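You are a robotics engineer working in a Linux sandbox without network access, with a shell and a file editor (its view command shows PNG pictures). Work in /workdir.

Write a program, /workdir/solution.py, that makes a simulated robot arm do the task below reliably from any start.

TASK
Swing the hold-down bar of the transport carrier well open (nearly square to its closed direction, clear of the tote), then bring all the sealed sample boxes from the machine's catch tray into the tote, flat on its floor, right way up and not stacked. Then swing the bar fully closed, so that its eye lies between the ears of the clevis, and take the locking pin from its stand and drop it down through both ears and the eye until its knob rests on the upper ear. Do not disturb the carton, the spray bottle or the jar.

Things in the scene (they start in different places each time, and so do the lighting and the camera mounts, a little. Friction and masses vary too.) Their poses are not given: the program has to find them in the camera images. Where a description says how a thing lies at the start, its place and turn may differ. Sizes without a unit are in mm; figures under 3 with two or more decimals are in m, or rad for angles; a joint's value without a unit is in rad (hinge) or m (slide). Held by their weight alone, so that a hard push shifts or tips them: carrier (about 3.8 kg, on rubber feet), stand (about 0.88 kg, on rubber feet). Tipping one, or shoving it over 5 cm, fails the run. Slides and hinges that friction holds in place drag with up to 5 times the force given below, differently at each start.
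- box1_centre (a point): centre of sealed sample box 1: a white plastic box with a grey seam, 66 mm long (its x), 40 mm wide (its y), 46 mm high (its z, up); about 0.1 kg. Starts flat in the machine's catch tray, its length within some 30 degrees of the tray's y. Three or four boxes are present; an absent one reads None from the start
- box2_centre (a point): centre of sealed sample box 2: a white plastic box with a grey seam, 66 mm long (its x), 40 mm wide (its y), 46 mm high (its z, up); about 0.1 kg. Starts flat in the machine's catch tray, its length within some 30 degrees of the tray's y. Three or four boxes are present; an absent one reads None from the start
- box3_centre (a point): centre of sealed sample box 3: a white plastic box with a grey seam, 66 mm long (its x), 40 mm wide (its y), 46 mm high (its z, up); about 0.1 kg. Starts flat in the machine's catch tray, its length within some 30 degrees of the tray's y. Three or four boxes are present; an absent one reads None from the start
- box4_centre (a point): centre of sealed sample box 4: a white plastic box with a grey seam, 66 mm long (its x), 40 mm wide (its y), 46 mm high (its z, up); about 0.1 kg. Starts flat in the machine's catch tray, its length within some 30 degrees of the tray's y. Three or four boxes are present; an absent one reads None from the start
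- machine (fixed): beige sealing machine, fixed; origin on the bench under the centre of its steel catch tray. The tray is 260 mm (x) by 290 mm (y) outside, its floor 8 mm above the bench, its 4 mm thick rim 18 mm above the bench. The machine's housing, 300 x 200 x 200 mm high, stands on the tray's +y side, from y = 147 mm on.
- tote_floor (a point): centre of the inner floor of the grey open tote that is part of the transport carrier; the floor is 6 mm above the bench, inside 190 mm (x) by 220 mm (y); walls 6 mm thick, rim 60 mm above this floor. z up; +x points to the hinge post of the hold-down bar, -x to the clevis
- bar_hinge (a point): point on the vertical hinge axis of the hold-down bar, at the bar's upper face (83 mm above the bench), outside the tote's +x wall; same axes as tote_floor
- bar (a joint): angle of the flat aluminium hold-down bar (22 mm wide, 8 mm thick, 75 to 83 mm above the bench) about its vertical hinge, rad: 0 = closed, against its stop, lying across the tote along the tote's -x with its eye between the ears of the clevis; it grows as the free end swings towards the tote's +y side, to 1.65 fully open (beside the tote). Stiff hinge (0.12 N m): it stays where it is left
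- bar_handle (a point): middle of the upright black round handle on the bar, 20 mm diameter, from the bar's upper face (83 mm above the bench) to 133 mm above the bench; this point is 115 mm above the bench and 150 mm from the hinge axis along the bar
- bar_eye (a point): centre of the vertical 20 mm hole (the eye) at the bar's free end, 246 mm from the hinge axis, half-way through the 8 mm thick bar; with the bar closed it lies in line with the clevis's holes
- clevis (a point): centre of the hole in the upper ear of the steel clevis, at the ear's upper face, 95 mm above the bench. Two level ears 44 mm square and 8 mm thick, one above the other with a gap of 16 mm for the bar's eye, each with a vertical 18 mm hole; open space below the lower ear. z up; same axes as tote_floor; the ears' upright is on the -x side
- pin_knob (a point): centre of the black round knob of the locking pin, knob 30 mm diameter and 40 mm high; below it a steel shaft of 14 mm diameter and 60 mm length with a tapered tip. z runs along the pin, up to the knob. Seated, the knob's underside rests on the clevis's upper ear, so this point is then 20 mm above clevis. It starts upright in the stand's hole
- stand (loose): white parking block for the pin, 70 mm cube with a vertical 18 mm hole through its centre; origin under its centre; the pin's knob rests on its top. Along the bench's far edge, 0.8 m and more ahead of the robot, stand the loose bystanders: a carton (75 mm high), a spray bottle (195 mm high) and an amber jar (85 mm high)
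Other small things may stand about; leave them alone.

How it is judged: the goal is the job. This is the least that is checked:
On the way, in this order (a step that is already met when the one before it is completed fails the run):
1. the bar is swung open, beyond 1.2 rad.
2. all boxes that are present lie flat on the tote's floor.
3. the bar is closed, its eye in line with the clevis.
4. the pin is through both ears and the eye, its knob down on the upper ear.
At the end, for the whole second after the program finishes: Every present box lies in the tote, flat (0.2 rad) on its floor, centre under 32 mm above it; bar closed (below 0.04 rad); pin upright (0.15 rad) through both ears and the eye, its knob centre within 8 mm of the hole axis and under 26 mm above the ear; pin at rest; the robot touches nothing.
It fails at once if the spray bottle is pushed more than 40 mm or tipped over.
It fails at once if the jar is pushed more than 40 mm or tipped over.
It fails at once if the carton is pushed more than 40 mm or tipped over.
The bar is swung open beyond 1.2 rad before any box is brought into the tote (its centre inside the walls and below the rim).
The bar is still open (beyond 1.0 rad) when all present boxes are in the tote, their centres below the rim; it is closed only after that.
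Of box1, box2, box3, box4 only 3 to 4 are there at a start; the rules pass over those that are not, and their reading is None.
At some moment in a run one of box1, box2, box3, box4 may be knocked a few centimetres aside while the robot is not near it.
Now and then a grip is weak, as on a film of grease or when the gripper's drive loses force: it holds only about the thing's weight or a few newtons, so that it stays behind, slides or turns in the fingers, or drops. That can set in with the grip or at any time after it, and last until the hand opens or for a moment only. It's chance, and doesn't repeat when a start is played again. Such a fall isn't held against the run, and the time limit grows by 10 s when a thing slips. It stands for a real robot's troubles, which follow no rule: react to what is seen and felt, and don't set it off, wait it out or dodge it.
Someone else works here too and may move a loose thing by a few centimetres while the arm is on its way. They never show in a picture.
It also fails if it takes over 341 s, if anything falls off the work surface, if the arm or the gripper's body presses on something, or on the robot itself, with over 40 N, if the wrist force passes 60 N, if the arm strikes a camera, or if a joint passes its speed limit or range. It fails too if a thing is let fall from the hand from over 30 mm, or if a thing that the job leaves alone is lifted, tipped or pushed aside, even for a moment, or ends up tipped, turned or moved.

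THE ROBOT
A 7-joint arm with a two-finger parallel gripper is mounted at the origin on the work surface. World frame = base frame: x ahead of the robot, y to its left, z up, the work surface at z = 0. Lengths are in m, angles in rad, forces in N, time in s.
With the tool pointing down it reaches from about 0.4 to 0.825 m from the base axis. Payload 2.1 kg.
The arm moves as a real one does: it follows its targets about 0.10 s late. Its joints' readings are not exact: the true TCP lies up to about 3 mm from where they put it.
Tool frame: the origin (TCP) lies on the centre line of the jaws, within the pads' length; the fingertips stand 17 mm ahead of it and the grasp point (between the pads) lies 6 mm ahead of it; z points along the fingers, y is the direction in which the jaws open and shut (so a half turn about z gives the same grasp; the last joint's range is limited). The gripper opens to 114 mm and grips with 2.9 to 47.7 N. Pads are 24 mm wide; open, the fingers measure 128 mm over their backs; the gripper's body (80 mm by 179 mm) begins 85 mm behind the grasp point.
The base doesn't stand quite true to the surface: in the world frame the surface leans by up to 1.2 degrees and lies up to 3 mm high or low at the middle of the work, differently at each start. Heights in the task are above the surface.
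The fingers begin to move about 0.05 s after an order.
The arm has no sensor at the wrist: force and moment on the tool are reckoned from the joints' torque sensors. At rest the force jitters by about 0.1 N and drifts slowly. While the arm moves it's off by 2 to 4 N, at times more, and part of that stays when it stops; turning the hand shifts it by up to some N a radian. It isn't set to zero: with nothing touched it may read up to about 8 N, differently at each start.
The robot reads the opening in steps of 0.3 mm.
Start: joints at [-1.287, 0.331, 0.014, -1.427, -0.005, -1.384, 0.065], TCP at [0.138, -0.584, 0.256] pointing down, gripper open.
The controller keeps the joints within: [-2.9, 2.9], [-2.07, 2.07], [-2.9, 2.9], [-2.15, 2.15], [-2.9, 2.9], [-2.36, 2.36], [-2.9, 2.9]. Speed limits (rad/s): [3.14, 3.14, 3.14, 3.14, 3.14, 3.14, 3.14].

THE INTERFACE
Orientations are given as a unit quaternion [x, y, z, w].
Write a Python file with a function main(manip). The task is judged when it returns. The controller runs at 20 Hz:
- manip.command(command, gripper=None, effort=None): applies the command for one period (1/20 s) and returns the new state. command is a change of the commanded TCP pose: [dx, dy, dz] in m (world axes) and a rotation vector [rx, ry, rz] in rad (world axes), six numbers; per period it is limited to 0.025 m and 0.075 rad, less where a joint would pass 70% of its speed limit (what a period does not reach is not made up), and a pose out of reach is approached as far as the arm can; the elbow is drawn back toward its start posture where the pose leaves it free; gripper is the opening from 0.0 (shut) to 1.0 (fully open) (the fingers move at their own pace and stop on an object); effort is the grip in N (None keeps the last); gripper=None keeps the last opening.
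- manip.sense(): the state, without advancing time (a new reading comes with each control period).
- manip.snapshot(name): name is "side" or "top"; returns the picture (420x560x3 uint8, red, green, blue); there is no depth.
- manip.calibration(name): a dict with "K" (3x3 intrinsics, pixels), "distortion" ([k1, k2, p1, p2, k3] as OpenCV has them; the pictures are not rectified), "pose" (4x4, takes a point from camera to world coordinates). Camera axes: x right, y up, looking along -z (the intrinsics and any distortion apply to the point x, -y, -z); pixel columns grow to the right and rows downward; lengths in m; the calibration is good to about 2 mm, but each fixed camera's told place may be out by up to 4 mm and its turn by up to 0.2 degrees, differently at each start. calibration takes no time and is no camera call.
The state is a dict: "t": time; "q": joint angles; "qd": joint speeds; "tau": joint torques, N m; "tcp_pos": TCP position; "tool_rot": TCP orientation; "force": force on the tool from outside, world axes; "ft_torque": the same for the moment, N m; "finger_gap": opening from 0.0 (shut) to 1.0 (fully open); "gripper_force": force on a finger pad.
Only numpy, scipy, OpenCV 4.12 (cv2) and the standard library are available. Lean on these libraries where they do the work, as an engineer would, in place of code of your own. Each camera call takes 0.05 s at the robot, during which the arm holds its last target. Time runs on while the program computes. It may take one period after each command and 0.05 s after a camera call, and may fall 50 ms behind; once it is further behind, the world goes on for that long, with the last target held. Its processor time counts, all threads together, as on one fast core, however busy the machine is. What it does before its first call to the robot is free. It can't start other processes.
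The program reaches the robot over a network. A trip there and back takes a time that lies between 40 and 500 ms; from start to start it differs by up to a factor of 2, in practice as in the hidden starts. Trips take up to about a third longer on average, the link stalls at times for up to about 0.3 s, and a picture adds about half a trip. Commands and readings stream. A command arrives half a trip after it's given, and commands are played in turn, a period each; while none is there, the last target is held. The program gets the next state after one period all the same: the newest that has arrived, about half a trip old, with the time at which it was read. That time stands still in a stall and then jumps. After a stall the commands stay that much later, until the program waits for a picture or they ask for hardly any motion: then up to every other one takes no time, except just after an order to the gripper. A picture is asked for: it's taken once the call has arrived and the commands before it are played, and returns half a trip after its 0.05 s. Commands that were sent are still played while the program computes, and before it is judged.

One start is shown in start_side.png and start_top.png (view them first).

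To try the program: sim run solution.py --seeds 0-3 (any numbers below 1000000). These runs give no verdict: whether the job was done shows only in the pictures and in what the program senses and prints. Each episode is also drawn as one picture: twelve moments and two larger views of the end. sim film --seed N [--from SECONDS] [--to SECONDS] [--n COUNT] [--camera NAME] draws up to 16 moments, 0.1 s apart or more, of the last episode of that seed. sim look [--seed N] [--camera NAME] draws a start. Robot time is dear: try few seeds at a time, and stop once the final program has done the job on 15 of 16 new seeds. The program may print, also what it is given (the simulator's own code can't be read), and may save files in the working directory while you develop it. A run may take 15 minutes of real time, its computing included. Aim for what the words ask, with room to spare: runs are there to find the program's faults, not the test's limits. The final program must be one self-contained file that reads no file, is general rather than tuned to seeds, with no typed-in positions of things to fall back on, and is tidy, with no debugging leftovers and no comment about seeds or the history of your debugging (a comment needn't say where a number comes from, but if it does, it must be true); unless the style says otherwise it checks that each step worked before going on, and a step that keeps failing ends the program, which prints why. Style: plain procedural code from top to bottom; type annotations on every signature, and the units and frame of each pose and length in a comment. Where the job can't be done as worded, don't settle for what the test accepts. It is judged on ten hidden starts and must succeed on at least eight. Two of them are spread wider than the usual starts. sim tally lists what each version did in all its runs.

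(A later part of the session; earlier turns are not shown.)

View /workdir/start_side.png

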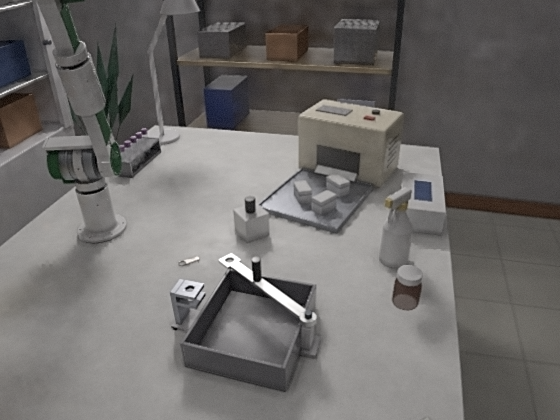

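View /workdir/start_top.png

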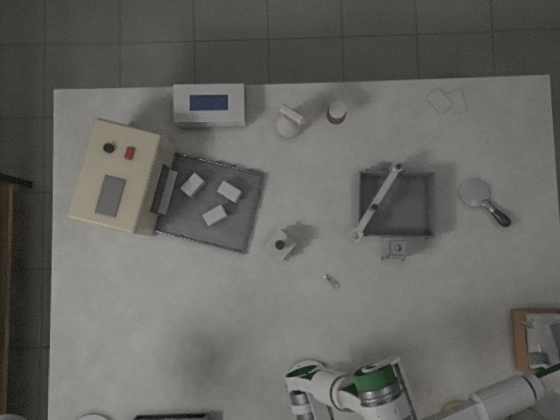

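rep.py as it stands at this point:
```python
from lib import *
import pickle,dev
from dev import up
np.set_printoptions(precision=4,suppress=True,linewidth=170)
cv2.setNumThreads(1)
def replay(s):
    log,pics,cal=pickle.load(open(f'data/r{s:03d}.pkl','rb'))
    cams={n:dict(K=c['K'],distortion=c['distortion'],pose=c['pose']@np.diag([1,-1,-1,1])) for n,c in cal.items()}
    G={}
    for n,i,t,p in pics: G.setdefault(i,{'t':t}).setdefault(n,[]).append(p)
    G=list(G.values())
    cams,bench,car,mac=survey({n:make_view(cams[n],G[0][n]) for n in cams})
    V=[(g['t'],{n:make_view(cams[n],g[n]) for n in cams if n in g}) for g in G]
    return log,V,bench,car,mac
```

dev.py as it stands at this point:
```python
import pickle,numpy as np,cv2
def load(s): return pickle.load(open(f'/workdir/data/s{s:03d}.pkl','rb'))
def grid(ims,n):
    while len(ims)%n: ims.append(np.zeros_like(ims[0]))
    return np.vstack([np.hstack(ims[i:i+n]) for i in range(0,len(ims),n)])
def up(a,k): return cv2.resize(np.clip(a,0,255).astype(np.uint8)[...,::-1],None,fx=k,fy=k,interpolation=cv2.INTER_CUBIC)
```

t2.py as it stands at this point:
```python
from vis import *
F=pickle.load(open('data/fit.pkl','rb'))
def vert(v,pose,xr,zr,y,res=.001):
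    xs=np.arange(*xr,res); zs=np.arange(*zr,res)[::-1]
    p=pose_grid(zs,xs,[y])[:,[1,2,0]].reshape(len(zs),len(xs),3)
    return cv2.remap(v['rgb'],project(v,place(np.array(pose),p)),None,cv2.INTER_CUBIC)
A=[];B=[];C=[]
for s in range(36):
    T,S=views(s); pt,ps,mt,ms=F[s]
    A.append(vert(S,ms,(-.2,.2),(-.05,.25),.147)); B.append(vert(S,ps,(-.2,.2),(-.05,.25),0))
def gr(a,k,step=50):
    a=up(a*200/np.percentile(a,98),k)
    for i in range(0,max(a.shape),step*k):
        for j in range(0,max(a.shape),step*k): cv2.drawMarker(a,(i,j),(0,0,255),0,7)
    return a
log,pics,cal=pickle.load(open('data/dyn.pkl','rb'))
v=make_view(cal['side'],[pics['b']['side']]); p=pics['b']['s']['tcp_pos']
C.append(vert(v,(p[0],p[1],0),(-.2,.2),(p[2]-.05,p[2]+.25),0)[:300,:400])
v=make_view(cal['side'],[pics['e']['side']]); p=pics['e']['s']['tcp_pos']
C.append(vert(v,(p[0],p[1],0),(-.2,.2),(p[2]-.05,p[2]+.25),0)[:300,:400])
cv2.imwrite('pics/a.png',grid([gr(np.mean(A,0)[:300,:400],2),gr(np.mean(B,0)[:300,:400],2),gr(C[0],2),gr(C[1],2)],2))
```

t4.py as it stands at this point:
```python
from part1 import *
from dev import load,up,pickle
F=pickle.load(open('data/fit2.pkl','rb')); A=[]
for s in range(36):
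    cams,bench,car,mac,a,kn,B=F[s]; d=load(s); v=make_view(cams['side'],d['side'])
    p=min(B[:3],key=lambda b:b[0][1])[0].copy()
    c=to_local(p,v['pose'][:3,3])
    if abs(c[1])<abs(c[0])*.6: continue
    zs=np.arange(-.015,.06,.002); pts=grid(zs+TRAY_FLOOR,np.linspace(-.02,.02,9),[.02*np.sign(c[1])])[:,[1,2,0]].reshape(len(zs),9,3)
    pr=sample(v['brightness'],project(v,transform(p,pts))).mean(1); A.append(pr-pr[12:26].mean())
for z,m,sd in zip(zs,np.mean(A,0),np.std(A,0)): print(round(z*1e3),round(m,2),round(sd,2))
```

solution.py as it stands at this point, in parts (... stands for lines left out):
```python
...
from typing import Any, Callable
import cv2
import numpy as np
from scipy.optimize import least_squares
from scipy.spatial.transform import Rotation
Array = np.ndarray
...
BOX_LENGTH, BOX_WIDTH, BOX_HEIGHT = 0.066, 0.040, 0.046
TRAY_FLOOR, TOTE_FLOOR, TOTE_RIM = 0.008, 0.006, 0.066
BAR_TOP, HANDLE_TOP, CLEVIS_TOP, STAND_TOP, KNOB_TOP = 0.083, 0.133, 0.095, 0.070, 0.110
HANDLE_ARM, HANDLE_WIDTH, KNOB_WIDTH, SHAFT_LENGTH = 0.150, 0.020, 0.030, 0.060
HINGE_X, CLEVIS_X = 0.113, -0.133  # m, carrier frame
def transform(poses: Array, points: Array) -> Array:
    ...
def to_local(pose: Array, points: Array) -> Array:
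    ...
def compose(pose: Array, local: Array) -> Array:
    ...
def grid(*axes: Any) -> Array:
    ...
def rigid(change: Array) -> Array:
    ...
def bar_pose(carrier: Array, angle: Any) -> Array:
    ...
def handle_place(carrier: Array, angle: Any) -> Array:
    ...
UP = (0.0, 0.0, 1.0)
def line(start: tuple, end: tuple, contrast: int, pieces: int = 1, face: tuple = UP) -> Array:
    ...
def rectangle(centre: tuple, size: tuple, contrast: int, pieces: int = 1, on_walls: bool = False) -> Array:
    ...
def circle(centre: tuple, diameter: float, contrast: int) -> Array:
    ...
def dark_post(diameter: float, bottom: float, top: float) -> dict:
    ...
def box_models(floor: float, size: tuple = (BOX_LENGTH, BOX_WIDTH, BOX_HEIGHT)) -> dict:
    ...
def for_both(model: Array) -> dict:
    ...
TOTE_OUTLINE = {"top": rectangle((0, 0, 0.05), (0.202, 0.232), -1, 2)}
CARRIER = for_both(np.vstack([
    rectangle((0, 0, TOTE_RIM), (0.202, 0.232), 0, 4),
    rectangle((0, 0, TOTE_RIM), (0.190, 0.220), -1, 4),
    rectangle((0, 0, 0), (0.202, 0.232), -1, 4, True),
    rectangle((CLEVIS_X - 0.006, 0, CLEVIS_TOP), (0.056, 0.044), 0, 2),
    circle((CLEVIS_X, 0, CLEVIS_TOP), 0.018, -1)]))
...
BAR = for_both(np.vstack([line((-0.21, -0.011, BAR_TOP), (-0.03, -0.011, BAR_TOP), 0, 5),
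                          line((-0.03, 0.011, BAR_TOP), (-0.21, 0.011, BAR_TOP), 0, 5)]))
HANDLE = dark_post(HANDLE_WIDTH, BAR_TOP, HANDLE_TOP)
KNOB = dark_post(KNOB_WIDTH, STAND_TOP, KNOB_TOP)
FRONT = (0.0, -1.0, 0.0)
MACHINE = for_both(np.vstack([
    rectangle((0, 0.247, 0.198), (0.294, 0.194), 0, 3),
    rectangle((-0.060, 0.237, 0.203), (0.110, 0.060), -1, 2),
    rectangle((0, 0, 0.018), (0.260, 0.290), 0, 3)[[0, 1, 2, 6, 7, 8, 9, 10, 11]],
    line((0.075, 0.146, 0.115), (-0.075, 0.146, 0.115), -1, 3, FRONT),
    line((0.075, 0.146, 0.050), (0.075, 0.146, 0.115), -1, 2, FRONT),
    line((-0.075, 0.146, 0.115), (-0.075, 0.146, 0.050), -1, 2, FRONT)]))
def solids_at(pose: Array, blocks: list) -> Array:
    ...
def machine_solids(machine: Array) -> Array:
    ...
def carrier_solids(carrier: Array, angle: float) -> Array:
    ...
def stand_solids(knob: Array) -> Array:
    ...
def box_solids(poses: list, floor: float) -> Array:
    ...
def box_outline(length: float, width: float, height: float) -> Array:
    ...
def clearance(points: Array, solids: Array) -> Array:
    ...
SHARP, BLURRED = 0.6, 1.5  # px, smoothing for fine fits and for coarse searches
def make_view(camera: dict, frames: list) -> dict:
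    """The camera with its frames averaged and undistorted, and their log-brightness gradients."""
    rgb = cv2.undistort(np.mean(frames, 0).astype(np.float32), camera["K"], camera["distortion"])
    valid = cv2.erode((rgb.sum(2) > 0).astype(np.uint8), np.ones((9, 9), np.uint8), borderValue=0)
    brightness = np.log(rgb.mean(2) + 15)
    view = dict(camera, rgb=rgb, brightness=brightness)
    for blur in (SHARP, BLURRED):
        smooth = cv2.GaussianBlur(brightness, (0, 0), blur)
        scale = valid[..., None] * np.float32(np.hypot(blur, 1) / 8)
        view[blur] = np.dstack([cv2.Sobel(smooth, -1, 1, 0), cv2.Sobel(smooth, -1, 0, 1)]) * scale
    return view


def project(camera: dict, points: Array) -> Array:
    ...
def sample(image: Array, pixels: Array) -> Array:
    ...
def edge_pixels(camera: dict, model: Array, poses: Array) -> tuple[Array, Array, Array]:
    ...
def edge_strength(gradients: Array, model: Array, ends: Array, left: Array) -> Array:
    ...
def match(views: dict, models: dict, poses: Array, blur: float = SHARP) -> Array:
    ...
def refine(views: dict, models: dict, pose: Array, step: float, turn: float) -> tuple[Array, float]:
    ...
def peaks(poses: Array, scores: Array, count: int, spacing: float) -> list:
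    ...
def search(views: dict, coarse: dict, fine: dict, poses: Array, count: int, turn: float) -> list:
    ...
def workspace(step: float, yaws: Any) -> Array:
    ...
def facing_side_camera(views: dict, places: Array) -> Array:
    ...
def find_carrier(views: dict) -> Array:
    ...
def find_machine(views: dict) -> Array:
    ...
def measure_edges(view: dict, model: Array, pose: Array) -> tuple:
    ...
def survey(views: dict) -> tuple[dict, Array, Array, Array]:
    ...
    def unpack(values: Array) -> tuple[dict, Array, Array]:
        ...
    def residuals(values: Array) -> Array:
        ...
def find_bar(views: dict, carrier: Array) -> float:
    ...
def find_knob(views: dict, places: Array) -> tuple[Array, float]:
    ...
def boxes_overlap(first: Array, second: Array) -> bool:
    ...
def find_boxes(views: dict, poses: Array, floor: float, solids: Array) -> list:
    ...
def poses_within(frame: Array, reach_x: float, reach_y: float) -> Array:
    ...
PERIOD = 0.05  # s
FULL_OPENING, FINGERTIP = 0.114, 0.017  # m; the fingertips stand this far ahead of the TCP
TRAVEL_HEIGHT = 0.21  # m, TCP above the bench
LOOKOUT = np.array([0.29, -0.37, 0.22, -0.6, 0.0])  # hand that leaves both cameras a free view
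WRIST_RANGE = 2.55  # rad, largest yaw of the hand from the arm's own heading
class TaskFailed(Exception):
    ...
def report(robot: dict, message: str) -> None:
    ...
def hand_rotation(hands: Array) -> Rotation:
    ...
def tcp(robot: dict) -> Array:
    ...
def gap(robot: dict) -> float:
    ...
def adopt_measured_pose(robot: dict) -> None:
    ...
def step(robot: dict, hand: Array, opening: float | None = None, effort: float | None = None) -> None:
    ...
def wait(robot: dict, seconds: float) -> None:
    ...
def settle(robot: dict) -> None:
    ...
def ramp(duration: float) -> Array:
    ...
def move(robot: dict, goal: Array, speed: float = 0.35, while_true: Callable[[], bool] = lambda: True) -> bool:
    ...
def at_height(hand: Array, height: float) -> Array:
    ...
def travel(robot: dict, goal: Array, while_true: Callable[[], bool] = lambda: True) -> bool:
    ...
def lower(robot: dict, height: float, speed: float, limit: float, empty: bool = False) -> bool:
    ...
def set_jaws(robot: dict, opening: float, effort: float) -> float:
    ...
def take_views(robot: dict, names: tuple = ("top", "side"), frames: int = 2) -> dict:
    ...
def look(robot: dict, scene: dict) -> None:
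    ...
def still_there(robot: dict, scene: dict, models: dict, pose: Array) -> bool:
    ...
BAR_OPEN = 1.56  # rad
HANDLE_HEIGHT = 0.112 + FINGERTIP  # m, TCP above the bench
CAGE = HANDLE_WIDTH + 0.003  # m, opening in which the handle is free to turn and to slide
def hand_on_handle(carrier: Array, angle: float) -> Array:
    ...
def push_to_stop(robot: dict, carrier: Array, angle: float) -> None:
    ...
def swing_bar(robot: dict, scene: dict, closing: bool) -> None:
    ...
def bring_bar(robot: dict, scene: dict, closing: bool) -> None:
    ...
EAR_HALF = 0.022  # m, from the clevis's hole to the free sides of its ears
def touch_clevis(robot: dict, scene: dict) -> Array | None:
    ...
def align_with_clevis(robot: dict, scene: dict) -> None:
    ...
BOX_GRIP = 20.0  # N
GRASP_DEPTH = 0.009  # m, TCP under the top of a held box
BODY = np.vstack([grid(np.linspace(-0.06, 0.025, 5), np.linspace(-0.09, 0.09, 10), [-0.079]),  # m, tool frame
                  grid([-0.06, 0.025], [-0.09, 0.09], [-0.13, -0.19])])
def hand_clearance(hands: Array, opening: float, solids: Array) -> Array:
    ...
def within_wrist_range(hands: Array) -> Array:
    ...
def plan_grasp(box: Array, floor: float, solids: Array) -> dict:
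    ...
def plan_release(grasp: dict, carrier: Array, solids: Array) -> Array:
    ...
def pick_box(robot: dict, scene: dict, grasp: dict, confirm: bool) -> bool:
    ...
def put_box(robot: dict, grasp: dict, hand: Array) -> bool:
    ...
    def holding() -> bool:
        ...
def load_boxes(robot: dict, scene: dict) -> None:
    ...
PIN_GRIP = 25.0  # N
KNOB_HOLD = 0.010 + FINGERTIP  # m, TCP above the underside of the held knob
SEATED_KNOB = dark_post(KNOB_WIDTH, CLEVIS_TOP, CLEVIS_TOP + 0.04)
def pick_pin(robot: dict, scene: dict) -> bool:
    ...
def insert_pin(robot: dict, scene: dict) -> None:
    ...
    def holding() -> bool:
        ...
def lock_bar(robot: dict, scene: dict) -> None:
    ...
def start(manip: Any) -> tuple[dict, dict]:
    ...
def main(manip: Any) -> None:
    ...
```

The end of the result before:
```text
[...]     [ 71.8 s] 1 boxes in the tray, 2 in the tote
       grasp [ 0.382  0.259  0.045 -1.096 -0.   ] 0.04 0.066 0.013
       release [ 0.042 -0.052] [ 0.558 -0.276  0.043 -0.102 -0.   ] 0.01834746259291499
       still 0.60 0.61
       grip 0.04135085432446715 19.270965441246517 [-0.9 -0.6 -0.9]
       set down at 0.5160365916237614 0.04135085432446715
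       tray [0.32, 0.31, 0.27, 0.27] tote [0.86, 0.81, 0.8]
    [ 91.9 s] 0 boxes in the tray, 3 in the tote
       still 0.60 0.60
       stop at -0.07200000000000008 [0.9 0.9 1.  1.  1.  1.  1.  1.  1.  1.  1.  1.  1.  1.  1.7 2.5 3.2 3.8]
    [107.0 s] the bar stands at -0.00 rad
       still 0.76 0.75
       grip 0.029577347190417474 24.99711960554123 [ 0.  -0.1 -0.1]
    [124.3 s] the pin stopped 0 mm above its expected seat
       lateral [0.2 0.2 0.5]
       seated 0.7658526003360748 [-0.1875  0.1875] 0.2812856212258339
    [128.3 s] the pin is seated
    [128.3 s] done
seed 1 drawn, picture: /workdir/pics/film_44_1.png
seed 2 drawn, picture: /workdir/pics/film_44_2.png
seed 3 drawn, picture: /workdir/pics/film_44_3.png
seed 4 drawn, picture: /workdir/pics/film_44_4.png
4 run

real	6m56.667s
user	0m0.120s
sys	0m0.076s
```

```bash
cd /workdir; python3 - <<'E'
from rep import *
for s,a,b in((1,55,59.5),(2,104,112.5),(0,22,27)):
    log,V,bench,car,mac=replay(s); print(s)
    for c,g,e,st in log[::3]:
        if a<st['t']<b: print(round(st['t'],2),st['tcp_pos'],st['force'].round(1),round(st['gripper_force'],1),round(st['finger_gap']*114,1))
for s in (0,1,4):
    log,V,bench,car,mac=replay(s); L=[v for t,v in V if 'top' in v]
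    for n in('top','side'):
      for P in ([CLEVIS_X,0,.09],[0.09,-.11,.04]):
        c=project(L[1][n],transform(car,np.array(P)))
        a,b=[cv2.getRectSubPix(L[i][n]['brightness'],(26,26),tuple(c)) for i in(1,2)]
        print(s,n,P,cv2.findTransformECC(a,b,np.eye(2,3,dtype=np.float32),cv2.MOTION_TRANSLATION)[1][:,2])
E
```

```text
1
55.1 [0.4712 0.3114 0.0834] [-3.5 10.  -0.1] 0.0 66.0
55.25 [0.4711 0.3106 0.0832] [-4.  11.2 -1.1] 0.0 66.0
55.4 [0.4722 0.3112 0.0839] [-3.5 10.  -1.6] 0.0 66.0
55.55 [0.4725 0.3114 0.0841] [-3.5  9.9 -1.6] 0.0 66.0
55.7 [0.4727 0.3114 0.0842] [-3.5 10.4 -1.4] 0.0 66.0
55.85 [0.4732 0.3118 0.082 ] [-5.1  9.6 -0.9] 0.0 66.0
56.0 [0.4741 0.3125 0.0786] [-3.2  8.6  0.4] 0.0 66.0
56.15 [0.4739 0.3124 0.0742] [-3.9  9.7  0.1] 0.0 66.0
56.3 [0.4732 0.3119 0.0695] [-3.9  9.6  0.5] 0.0 66.0
56.45 [0.4729 0.3116 0.065 ] [-3.3  8.9  0.7] 0.0 66.0
56.6 [0.4727 0.3115 0.0607] [-2.3  7.3 -1. ] 0.0 66.0
56.75 [0.4726 0.3115 0.0565] [-3.6  8.3  0.2] 0.0 66.0
56.9 [0.4725 0.3115 0.0523] [-5.1  8.9  1.3] 0.0 66.0
57.05 [0.4725 0.3115 0.0481] [-4.4  8.9 -0.2] 0.0 66.0
57.2 [0.4723 0.3114 0.0446] [-3.7  9.7 -0.6] 0.0 66.0
57.35 [0.4721 0.3111 0.044 ] [-2.8 10.  -0.4] 0.0 66.0
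57.5 [0.4716 0.3108 0.0438] [-3.5 10.5  0.3] 0.0 59.4
57.65 [0.4707 0.3104 0.0434] [-2.1 10.1  0.8] 0.2 40.2
57.8 [0.4708 0.3103 0.0434] [-1.4 10.4 -0.3] 20.0 40.2
57.95 [0.4711 0.3104 0.0439] [-2.7 10.7  0.2] 4.2 40.2
58.1 [0.4715 0.3107 0.0445] [-3.6  9.5  0.2] 4.2 40.2
58.25 [0.4719 0.311  0.0558] [-3.8 10.2 -4. ] 4.2 40.2
58.4 [0.4725 0.3112 0.0882] [-3.7  8.4 -3.5] 0.0 20.1
58.55 [0.4738 0.3118 0.1239] [-3.7  8.2 -1.8] 0.0 0.9
58.7 [0.4746 0.3125 0.1403] [-1.3  8.1 -3. ] 0.0 0.6
58.85 [0.472  0.3105 0.16  ] [-2.5  8.8 -1.5] 0.0 0.6
59.0 [0.4732 0.3111 0.1932] [-4.   9.7 -2.5] 0.0 0.6
59.15 [0.4743 0.3118 0.2154] [-4.3  9.  -1.9] 0.0 0.6
59.3 [0.4741 0.3109 0.2185] [-4.1  7.8 -2.6] 0.0 0.6
59.45 [0.4825 0.2965 0.2194] [-3.9 10.9 -2.3] 0.0 0.6
2
104.07 [ 0.5698 -0.2753  0.2076] [ 1.3  2.9 -3.8] 20.0 40.2
104.21 [ 0.5744 -0.2757  0.1928] [-1.5  1.9 -2.4] 20.0 40.2
104.36 [ 0.5724 -0.2741  0.1595] [ 0.1  1.4 -2.8] 20.0 40.2
104.52 [ 0.5734 -0.2737  0.1316] [ 0.7  2.4 -2.4] 20.0 40.2
104.67 [ 0.5722 -0.2748  0.1259] [ 1.1  2.4 -3.9] 20.0 40.2
104.81 [ 0.5714 -0.2758  0.1252] [ 0.1  1.1 -3.6] 20.0 40.2
104.96 [ 0.5707 -0.2762  0.1246] [ 0.7  1.3 -3.2] 20.0 40.2
105.12 [ 0.5704 -0.2763  0.1241] [ 0.1  1.3 -3. ] 20.0 40.2
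105.27 [ 0.5703 -0.2763  0.1237] [-0.4  1.6 -2.7] 20.0 40.2
105.41 [ 0.5703 -0.2762  0.1241] [-0.5  1.1 -2.3] 20.0 40.2
105.57 [ 0.5704 -0.2763  0.1247] [-0.4  1.7 -2.5] 20.0 40.2
105.71 [ 0.5704 -0.2762  0.125 ] [-0.2  1.2 -2.6] 20.0 40.2
105.87 [ 0.5704 -0.2762  0.1251] [ 0.4  1.  -2.8] 20.0 40.2
106.02 [ 0.5704 -0.2762  0.1251] [ 0.4  1.  -2.5] 20.0 40.2
106.17 [ 0.5704 -0.2762  0.1251] [ 0.2  1.1 -2.6] 20.0 40.2
106.32 [ 0.5703 -0.2762  0.1251] [ 0.1  1.4 -2.7] 20.0 40.2
106.46 [ 0.5703 -0.2762  0.1251] [ 0.1  1.3 -2.6] 20.0 40.2
106.61 [ 0.5703 -0.2762  0.1251] [ 0.1  1.1 -2.6] 20.0 40.2
106.76 [ 0.5703 -0.2762  0.1251] [-0.1  1.3 -2.4] 20.0 40.2
106.92 [ 0.5705 -0.2763  0.123 ] [ 0.2  3.  -2.2] 20.0 40.2
107.06 [ 0.5706 -0.2763  0.1182] [-0.7  1.4 -1.5] 20.0 40.2
107.22 [ 0.5704 -0.2761  0.1117] [-0.7  3.  -1.5] 20.0 40.2
107.36 [ 0.5705 -0.2761  0.1067] [-0.   3.7 -3.1] 20.0 40.2
107.51 [ 0.5704 -0.276   0.1011] [ 0.   2.1 -3.4] 20.0 40.2
107.66 [ 0.5704 -0.276   0.0958] [ 0.   2.2 -3.6] 20.0 40.2
107.82 [ 0.5705 -0.2759  0.0902] [-0.9  2.3 -3. ] 20.0 40.2
107.97 [ 0.5705 -0.2759  0.085 ] [-1.6  2.2 -2.6] 20.0 40.2
108.11 [ 0.5705 -0.2758  0.08  ] [-1.6  1.1 -1.4] 20.0 40.2
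108.26 [ 0.5705 -0.2758  0.0748] [ 0.8  2.1 -2.3] 20.0 40.2
108.41 [ 0.5705 -0.2757  0.0695] [-0.1  1.  -2.9] 20.0 40.2
108.57 [ 0.5706 -0.2757  0.064 ] [ 0.9  2.1 -2.2] 20.0 40.2
108.72 [ 0.5706 -0.2756  0.0587] [-0.1  2.4 -2.3] 20.0 40.2
108.87 [ 0.5705 -0.2756  0.0535] [ 0.2  0.8 -2.5] 20.0 40.2
109.01 [ 0.5705 -0.2756  0.0521] [ 0.4  1.7 -2.9] 20.0 40.2
109.17 [ 0.5706 -0.2756  0.052 ] [ 0.1  1.7 -2.8] 20.0 40.2
109.31 [ 0.5707 -0.2756  0.0519] [-0.2  1.9 -3.3] 20.0 40.2
109.46 [ 0.5706 -0.2756  0.0503] [-0.6  1.4 -3.6] 20.0 40.2
109.62 [ 0.5706 -0.2755  0.0483] [-0.5  1.4 -2.6] 20.0 40.2
109.76 [ 0.5706 -0.2755  0.0466] [-0.5  2.3 -1.8] 20.0 40.2
109.91 [ 0.5706 -0.2755  0.0448] [-1.   2.  -1.6] 20.0 40.2
110.07 [ 0.5706 -0.2755  0.0429] [-1.3  2.3 -3.3] 20.0 40.2
110.21 [ 0.5706 -0.2755  0.0412] [-2.1  3.2 -3.8] 20.0 40.2
110.36 [ 0.5706 -0.2755  0.0394] [-1.4  1.  -4.1] 20.0 40.2
110.51 [ 0.5706 -0.2755  0.0376] [-1.3  0.2 -2.7] 20.0 40.2
110.67 [ 0.5706 -0.2755  0.0366] [-0.8  1.3  0.1] 20.0 40.2
110.81 [ 0.5707 -0.2754  0.0345] [-0.4  0.8 -2.2] 20.0 40.2
110.96 [ 0.5706 -0.2754  0.0324] [-0.5  1.9 -0.7] 20.0 40.2
111.12 [ 0.5706 -0.2754  0.0304] [ 1.2  2.4 -1.1] 20.0 40.2
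111.27 [ 0.5706 -0.2754  0.0293] [1.1 2.2 3.6] 20.0 40.2
111.41 [ 0.5706 -0.2754  0.0293] [0.8 2.1 3.6] 20.0 40.2
111.56 [ 0.5712 -0.2756  0.0283] [ 1.2  1.4 -2.7] 0.0 48.2
111.72 [ 0.5706 -0.2754  0.0282] [ 1.6  1.7 -2.7] 0.0 52.0
111.86 [ 0.5703 -0.2753  0.0283] [ 1.   1.5 -2.5] 0.0 52.0
112.01 [ 0.5697 -0.275   0.0282] [ 0.6  1.2 -3.9] 0.0 52.0
112.16 [ 0.5675 -0.2741  0.0333] [-1.   2.1 -4.6] 0.0 52.0
112.32 [ 0.5696 -0.2753  0.052 ] [ 0.1  2.1 -4.5] 0.0 52.0
112.46 [ 0.5702 -0.2758  0.0689] [-0.7  2.  -4.3] 0.0 52.0
0
22.15 [ 0.427  -0.2925  0.0948] [-8.7 -2.5 -2.7] 0.0 104.0
22.3 [ 0.4273 -0.2927  0.095 ] [-8.9 -2.3 -3.1] 0.0 104.0
22.45 [ 0.4275 -0.2928  0.0951] [-8.7 -2.  -3. ] 0.0 104.0
22.6 [ 0.4276 -0.2928  0.0952] [-8.8 -2.1 -3.2] 0.0 104.0
22.75 [ 0.4276 -0.2928  0.0952] [-8.6 -2.2 -3.6] 0.0 104.0
22.9 [ 0.4276 -0.2928  0.0952] [-8.7 -2.  -3.4] 0.0 104.0
23.05 [ 0.4276 -0.2928  0.0952] [-8.8 -2.2 -3.2] 0.0 104.0
23.2 [ 0.4276 -0.2928  0.0952] [-8.8 -2.2 -3.3] 0.0 104.0
23.35 [ 0.4276 -0.2929  0.0952] [-8.7 -2.1 -3.3] 0.0 104.0
23.5 [ 0.4276 -0.2928  0.0952] [-8.6 -2.1 -3.2] 0.0 104.0
23.65 [ 0.4276 -0.2928  0.0952] [-8.7 -2.4 -3.2] 0.0 104.0
23.8 [ 0.4276 -0.2928  0.0952] [-8.7 -2.3 -3.2] 0.0 96.5
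23.95 [ 0.4276 -0.2928  0.0952] [-8.6 -2.3 -3.3] 0.0 77.0
24.1 [ 0.4269 -0.2891  0.095 ] [-5.9  1.1 -2.9] 2.1 56.9
24.25 [ 0.4272 -0.2872  0.095 ] [-7.3  2.1 -0.2] 3.1 52.8
24.4 [ 0.4272 -0.287   0.095 ] [-7.9  0.2  0.5] 3.0 52.6
24.55 [ 0.4272 -0.2868  0.095 ] [-8.9  1.2  0.4] 3.0 52.0
24.7 [ 0.4272 -0.2866  0.095 ] [-9.7  1.6  0.6] 3.0 51.7
24.85 [ 0.4272 -0.2866  0.095 ] [-9.8  1.5  0.4] 3.0 51.7
25.0 [ 0.4272 -0.2866  0.095 ] [-9.6  1.4  0.9] 3.0 51.7
25.15 [ 0.4272 -0.2865  0.095 ] [-9.5  1.4  0.8] 3.0 51.7
25.3 [ 0.427  -0.2841  0.0949] [-10.5   4.6   0.5] 4.8 46.2
25.45 [ 0.4284 -0.2919  0.0953] [-8.8 -2.  -3.7] 0.0 64.3
25.6 [ 0.4284 -0.2934  0.0953] [-9.4 -3.1 -2.4] 0.0 84.4
25.75 [ 0.428  -0.2931  0.0953] [-9.5 -3.1 -1.2] 0.0 101.9
25.9 [ 0.4279 -0.293   0.0953] [-9.5 -3.1 -1.5] 0.0 104.0
26.05 [ 0.4276 -0.293   0.0953] [-9.1 -3.  -0.4] 0.0 104.0
26.2 [ 0.4275 -0.2931  0.0952] [-9.3 -3.8 -1.2] 0.0 104.0
26.35 [ 0.4264 -0.2936  0.0953] [-8.1 -3.4 -4.1] 0.0 104.0
26.5 [ 0.4248 -0.2929  0.0956] [-9.  -1.6 -2.4] 0.0 104.0
26.65 [ 0.4233 -0.292   0.096 ] [-6.8 -0.8 -4.3] 0.0 104.0
26.8 [ 0.4219 -0.2912  0.0966] [-4.4 -0.5 -3. ] 0.0 104.0
26.92 [ 0.421  -0.2907  0.0971] [-4.1  0.3 -4.8] 0.0 104.0
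26.92 [ 0.421  -0.2907  0.0971] [-4.1  0.3 -4.8] 0.0 104.0
Traceback (most recent call last):
  File "<stdin>", line 12, in <module>
cv2.error: OpenCV(4.12.0) /io/opencv/modules/video/src/ecc.cpp:589: error: (-7:Iterations do not converge) The algorithm stopped before its convergence. The correlation is going to be minimized. Images may be uncorrelated or non-overlapped in function 'findTransformECC'
```

```bash
cd /workdir; python3 - <<'E'
from rep import *
ims=[]
for s in (0,1,4):
    log,V,bench,car,mac=replay(s); L=[v for t,v in V if 'top' in v]
    for n in('top','side'):
        c=project(L[1][n],np.array([*car[:2],.05]))
        a,b=[cv2.getRectSubPix(L[i][n]['brightness'],(200,160),tuple(c)) for i in(1,2)]
        ims.append(up(np.dstack([(b-a)*400+128]*3),3))
cv2.imwrite('pics/a.png',dev.grid(ims[::2]+ims[1::2],3))
E
```

View /workdir/pics/a.png

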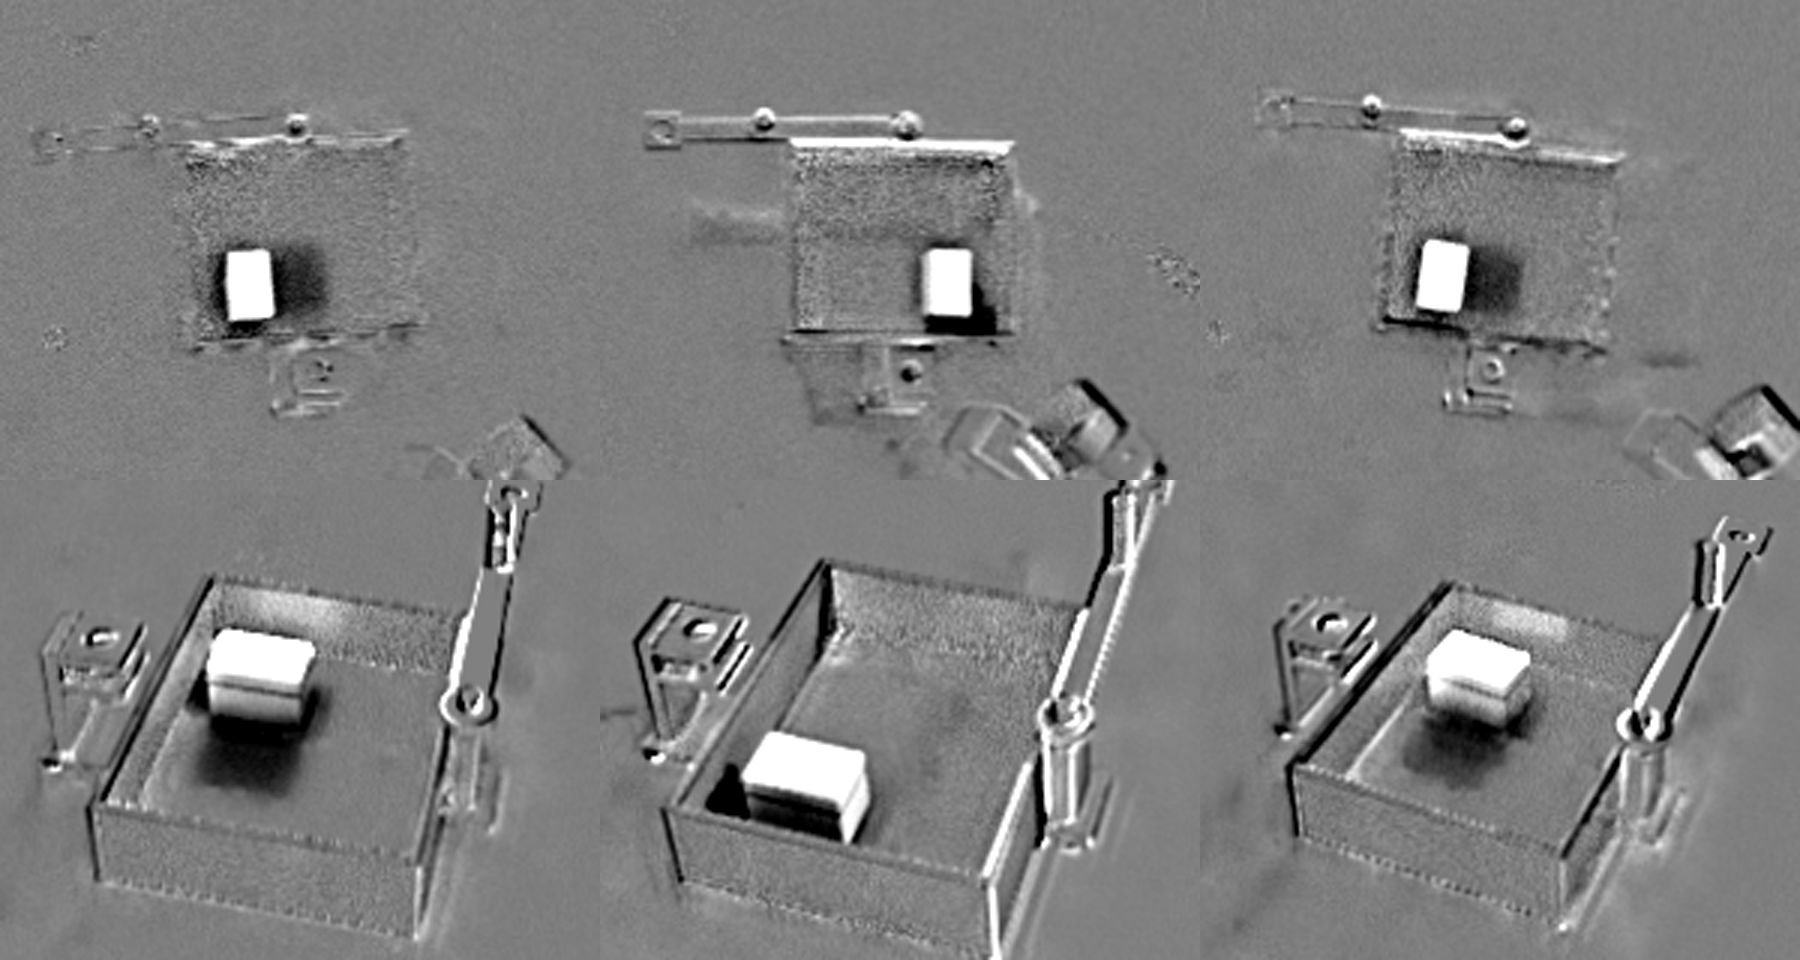

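```bash
cd /workdir; python3 - <<'E'
from rep import *
log,V,bench,car,mac=replay(0)
for c,g,e,st in log:
    if 27.6<st['t']<31: print(round(st['t'],2),g,e,st['tcp_pos'],st['force'].round(1),round(st['gripper_force'],1),round(st['finger_gap']*114,1))
E
cat > t5.py <<'E'
from rep import *
from dev import load
F=pickle.load(open('data/fit2.pkl','rb'))
def feats(V,p):
    m=box_models(TRAY_FLOOR); o=[]
    for n,sl in(('top',slice(0,8)),('top',slice(8,16)),('side',slice(0,8)),('side',slice(8,16)),('side',slice(16,24)),('side',slice(24,32)),('side',slice(32,36))):
        o.append(match({n:V[n]},{n:m[n][sl]},p[None])[0])
    return np.round(o,2)
for s in range(36):
    cams,bench,car,mac,a,kn,B=F[s]; d=load(s); V={n:make_view(cams[n],d[n]) for n in cams}
    for i,(p,sc) in enumerate(B):
        if sc<.55: print(s,i,round(sc,2),feats(V,p),to_local(mac,p))
for s in range(5):
    log,VV,bench,car,mac=replay(s); V=[v for t,v in VV if 'top' in v][-1]
    for p,sc in find_boxes(V,poses_within(mac,.11,.125),TRAY_FLOOR,machine_solids(mac))[:3]: print('end',s,round(sc,2),feats(V,p),to_local(mac,p))
E
python3 t5.py
```

```text
27.65 None None [ 0.4128 -0.2852  0.0965] [ 0.8  1.5 -4.2] 0.0 104.0
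27.7 None None [ 0.4121 -0.2848  0.0965] [ 2.3  1.7 -3.6] 0.0 104.0
27.75 None None [ 0.4115 -0.2844  0.0965] [ 2.1  0.6 -2.9] 0.0 104.0
27.8 None None [ 0.4109 -0.2841  0.0964] [ 1.3  0.7 -2.8] 0.0 104.0
27.85 None None [ 0.4103 -0.2838  0.0963] [ 1.7  1.9 -2.3] 0.0 104.0
27.9 None None [ 0.41   -0.2835  0.0961] [ 3.2  2.5 -3.2] 0.0 104.0
27.95 0.0 3.0 [ 0.4097 -0.2834  0.0959] [ 2.5  0.5 -2.9] 0.0 104.0
28.0 None None [ 0.4094 -0.2833  0.0955] [ 2.2  1.1 -2.8] 0.0 104.0
28.05 None None [ 0.409  -0.2831  0.095 ] [ 2.9  1.4 -2.8] 0.0 104.0
28.1 None None [ 0.4088 -0.2828  0.0946] [ 3.5  1.2 -2.3] 0.0 104.0
28.15 None None [ 0.4088 -0.2825  0.0944] [ 3.1  1.6 -2.9] 0.0 104.0
28.2 None None [ 0.4088 -0.2823  0.0945] [ 2.8  1.4 -3.4] 0.0 104.0
28.25 None None [ 0.4088 -0.2821  0.0946] [ 2.8  1.3 -3.5] 0.0 104.0
28.3 None None [ 0.4089 -0.2821  0.0947] [ 2.7  1.6 -3.2] 0.0 104.0
28.35 None None [ 0.4089 -0.282   0.0949] [ 3.2  1.2 -3.1] 0.0 103.4
28.4 None None [ 0.4089 -0.282   0.095 ] [ 3.4  1.4 -2.9] 0.0 99.4
28.45 None None [ 0.4089 -0.282   0.0951] [ 3.3  1.6 -3.4] 0.0 93.6
28.5 None None [ 0.4089 -0.282   0.0952] [ 3.5  1.2 -3.2] 0.0 87.0
28.55 None None [ 0.4095 -0.2821  0.0952] [ 5.4  0.6 -5.4] 0.5 80.4
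28.6 None None [ 0.4126 -0.2818  0.0951] [ 9.8  1.7 -8.9] 3.2 74.1
28.65 None None [ 0.4131 -0.2817  0.0951] [10.3  1.1 -7.9] 3.0 73.2
28.7 None None [ 0.413  -0.2818  0.0951] [ 9.1  1.9 -8.8] 3.0 73.2
28.75 None None [ 0.4133 -0.2817  0.0951] [ 9.4  1.7 -9. ] 3.0 72.7
28.8 None None [ 0.4133 -0.2817  0.0951] [ 9.4  2.  -8.8] 3.0 72.9
28.85 None None [ 0.4133 -0.2817  0.0951] [ 9.3  2.1 -9. ] 3.0 72.7
28.9 None None [ 0.4133 -0.2817  0.0951] [ 9.2  1.8 -8.7] 3.0 72.9
28.95 None None [ 0.4133 -0.2817  0.0951] [ 9.3  1.8 -8.8] 3.0 72.9
29.0 None None [ 0.4132 -0.2817  0.0951] [ 9.4  1.8 -8.7] 3.0 72.9
29.05 0.9122807017543859 10.0 [ 0.4132 -0.2817  0.0951] [ 9.1  1.9 -8.9] 3.0 72.9
29.1 None None [ 0.4132 -0.2817  0.0952] [ 9.2  1.5 -8.7] 3.0 72.9
29.15 None None [ 0.4132 -0.2818  0.0952] [ 9.3  1.4 -8.8] 3.0 72.9
29.2 None None [ 0.4132 -0.2818  0.0952] [ 9.2  1.5 -8.7] 3.0 72.9
29.25 None None [ 0.4132 -0.2818  0.0952] [ 9.1  1.5 -8.9] 3.0 72.9
29.3 None None [ 0.4132 -0.2818  0.0952] [ 9.4  1.5 -9.1] 3.0 72.9
29.35 None None [ 0.4132 -0.2817  0.0952] [ 9.4  1.6 -8.7] 3.0 72.9
29.4 None None [ 0.415  -0.2817  0.095 ] [ 14.4   1.2 -15. ] 6.6 68.9
29.45 None None [ 0.4179 -0.2809  0.0952] [ 12.4  -1.8 -10.6] 4.8 60.6
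29.5 None None [ 0.4154 -0.2809  0.0953] [ 8.7  0.4 -7.3] 3.7 64.6
29.55 None None [ 0.4126 -0.281   0.0955] [ 3.8  3.  -4.4] 1.3 70.4
29.6 None None [ 0.4096 -0.2814  0.0955] [ 2.5  1.2 -5.3] 0.0 77.0
29.65 None None [ 0.4074 -0.2813  0.0954] [ 4.5  1.3 -5.6] 0.0 83.6
29.7 None None [ 0.4061 -0.2813  0.0953] [ 5.3  1.8 -4.9] 0.0 90.2
29.75 None None [ 0.4065 -0.2818  0.0953] [ 4.5  2.7 -4.1] 0.0 97.1
29.8 None None [ 0.4074 -0.2822  0.0954] [ 3.3  3.6 -3.6] 0.0 101.7
29.85 None None [ 0.4086 -0.2826  0.0954] [ 3.   3.  -3.6] 0.0 103.1
29.9 None None [ 0.4094 -0.2826  0.0954] [ 1.3  4.  -3.5] 0.0 103.7
30.15 0.5789473684210527 20.0 [ 0.4091 -0.2823  0.0954] [ 2.1  2.8 -2.8] 0.0 104.0
30.15 None None [ 0.4091 -0.2823  0.0954] [ 2.1  2.8 -2.8] 0.0 104.0
30.15 None None [ 0.4091 -0.2823  0.0954] [ 2.1  2.8 -2.8] 0.0 104.0
30.15 None None [ 0.4091 -0.2823  0.0954] [ 2.1  2.8 -2.8] 0.0 104.0
30.38 None None [ 0.4089 -0.2821  0.0954] [ 2.7  2.9 -3.2] 0.0 104.0
30.43 None None [ 0.4089 -0.2821  0.0954] [ 2.8  2.8 -3.1] 0.0 104.0
30.48 None None [ 0.4089 -0.2821  0.0954] [ 2.9  2.7 -3.2] 0.0 104.0
30.52 None None [ 0.4089 -0.2821  0.0954] [ 2.9  2.5 -3. ] 0.0 102.5
30.57 None None [ 0.4088 -0.2821  0.0955] [ 2.9  2.3 -3.2] 0.0 97.6
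30.62 None None [ 0.4085 -0.2818  0.096 ] [ 2.9  2.2 -3.8] 0.0 91.6
30.68 None None [ 0.4073 -0.2811  0.0974] [ 3.1  2.2 -3.4] 0.0 85.0
30.73 None None [ 0.4087 -0.2805  0.1008] [  7.4   2.8 -10.8] 2.6 78.4
30.77 None None [ 0.4117 -0.279   0.108 ] [ 11.7   2.3 -12.3] 3.9 71.5
30.82 None None [ 0.4075 -0.2782  0.1182] [ 2.9  2.  -2.8] 0.0 68.1
30.88 None None [ 0.4045 -0.28    0.1295] [ 1.1  0.8 -4. ] 0.0 66.6
30.93 None None [ 0.4058 -0.282   0.1419] [ 1.6  2.  -4.3] 0.0 66.3
30.98 None None [ 0.407  -0.2818  0.1546] [ 3.4  0.8 -4.9] 0.0 66.0
1 3 0.38 [0.27 0.28 0.53 0.62 0.23 0.49 0.42] [0.0797 0.0911]
9 3 0.47 [0.5  0.53 0.55 0.35 0.47 0.19 0.4 ] [0.044  0.0806]
9 4 0.36 [0.19 0.51 0.33 0.44 0.19 0.41 0.67] [-0.023  -0.1278]
11 3 0.4 [0.5  0.5  0.38 0.05 0.33 0.19 0.57] [0.0641 0.065 ]
12 3 0.34 [0.23 0.35 0.47 0.45 0.24 0.37 0.28] [0.086  0.0909]
13 3 0.32 [0.18 0.4  0.36 0.36 0.44 0.18 0.38] [ 0.0879 -0.0106]
15 3 0.41 [0.38 0.43 0.36 0.52 0.26 0.54 0.42] [ 0.0805 -0.1275]
15 4 0.35 [0.38 0.38 0.25 0.43 0.45 0.2  0.32] [-0.1073 -0.1133]
21 3 0.53 [0.5  0.5  0.67 0.74 0.58 0.22 0.43] [-0.0331 -0.0647]
23 2 0.54 [0.49 0.49 0.64 0.73 0.51 0.45 0.31] [-0.0527 -0.05  ]
25 3 0.41 [0.45 0.45 0.34 0.41 0.46 0.29 0.39] [0.0543 0.0686]
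28 3 0.54 [0.61 0.61 0.53 0.58 0.36 0.25 0.57] [0.0273 0.067 ]
30 3 0.35 [0.25 0.27 0.47 0.62 0.26 0.41 0.33] [0.0831 0.0914]
31 3 0.49 [0.54 0.54 0.5  0.36 0.37 0.45 0.35] [0.0467 0.0583]
32 4 0.43 [0.36 0.51 0.4  0.44 0.35 0.4  0.72] [ 0.0145 -0.1169]
end 0 0.34 [0.16 0.36 0.34 0.44 0.62 0.63 0.08] [-0.1028  0.1034]
end 0 0.32 [0.19 0.35 0.4  0.7  0.   0.49 0.14] [0.096  0.1001]
end 0 0.3 [0.09 0.15 0.53 0.84 0.   0.48 0.15] [0.0373 0.0857]
end 1 0.64 [0.73 0.73 0.57 0.72 0.5  0.44 0.4 ] [-0.0894 -0.0316]
end 1 0.41 [0.45 0.45 0.37 0.55 0.38 0.2  0.4 ] [-0.1072 -0.1142]
end 1 0.37 [0.29 0.29 0.37 0.77 0.31 0.7  0.31] [0.074  0.0931]
end 2 0.32 [0.   0.5  0.34 0.59 0.38 0.44 0.06] [-0.1027  0.115 ]
end 2 0.26 [0.17 0.35 0.41 0.12 0.05 0.29 0.31] [0.0901 0.0965]
end 2 0.23 [0.17 0.19 0.45 0.   0.   0.3  0.08] [-0.0877  0.0791]
end 3 0.3 [0.14 0.42 0.29 0.42 0.27 0.48 0.08] [-0.0997  0.1099]
end 3 0.29 [0.04 0.19 0.36 0.55 0.62 0.82 0.03] [0.0638 0.1075]
end 3 0.27 [0.06 0.14 0.54 0.51 0.3  0.56 0.01] [-0.028   0.0928]
end 4 0.32 [0.05 0.16 0.54 0.8  0.35 0.61 0.05] [-0.0202  0.0883]
end 4 0.31 [0.03 0.13 0.61 0.72 0.48 0.51 0.13] [0.0485 0.0898]
end 4 0.27 [0.29 0.29 0.43 0.   0.   0.23 0.  ] [0.0988 0.086 ]
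```

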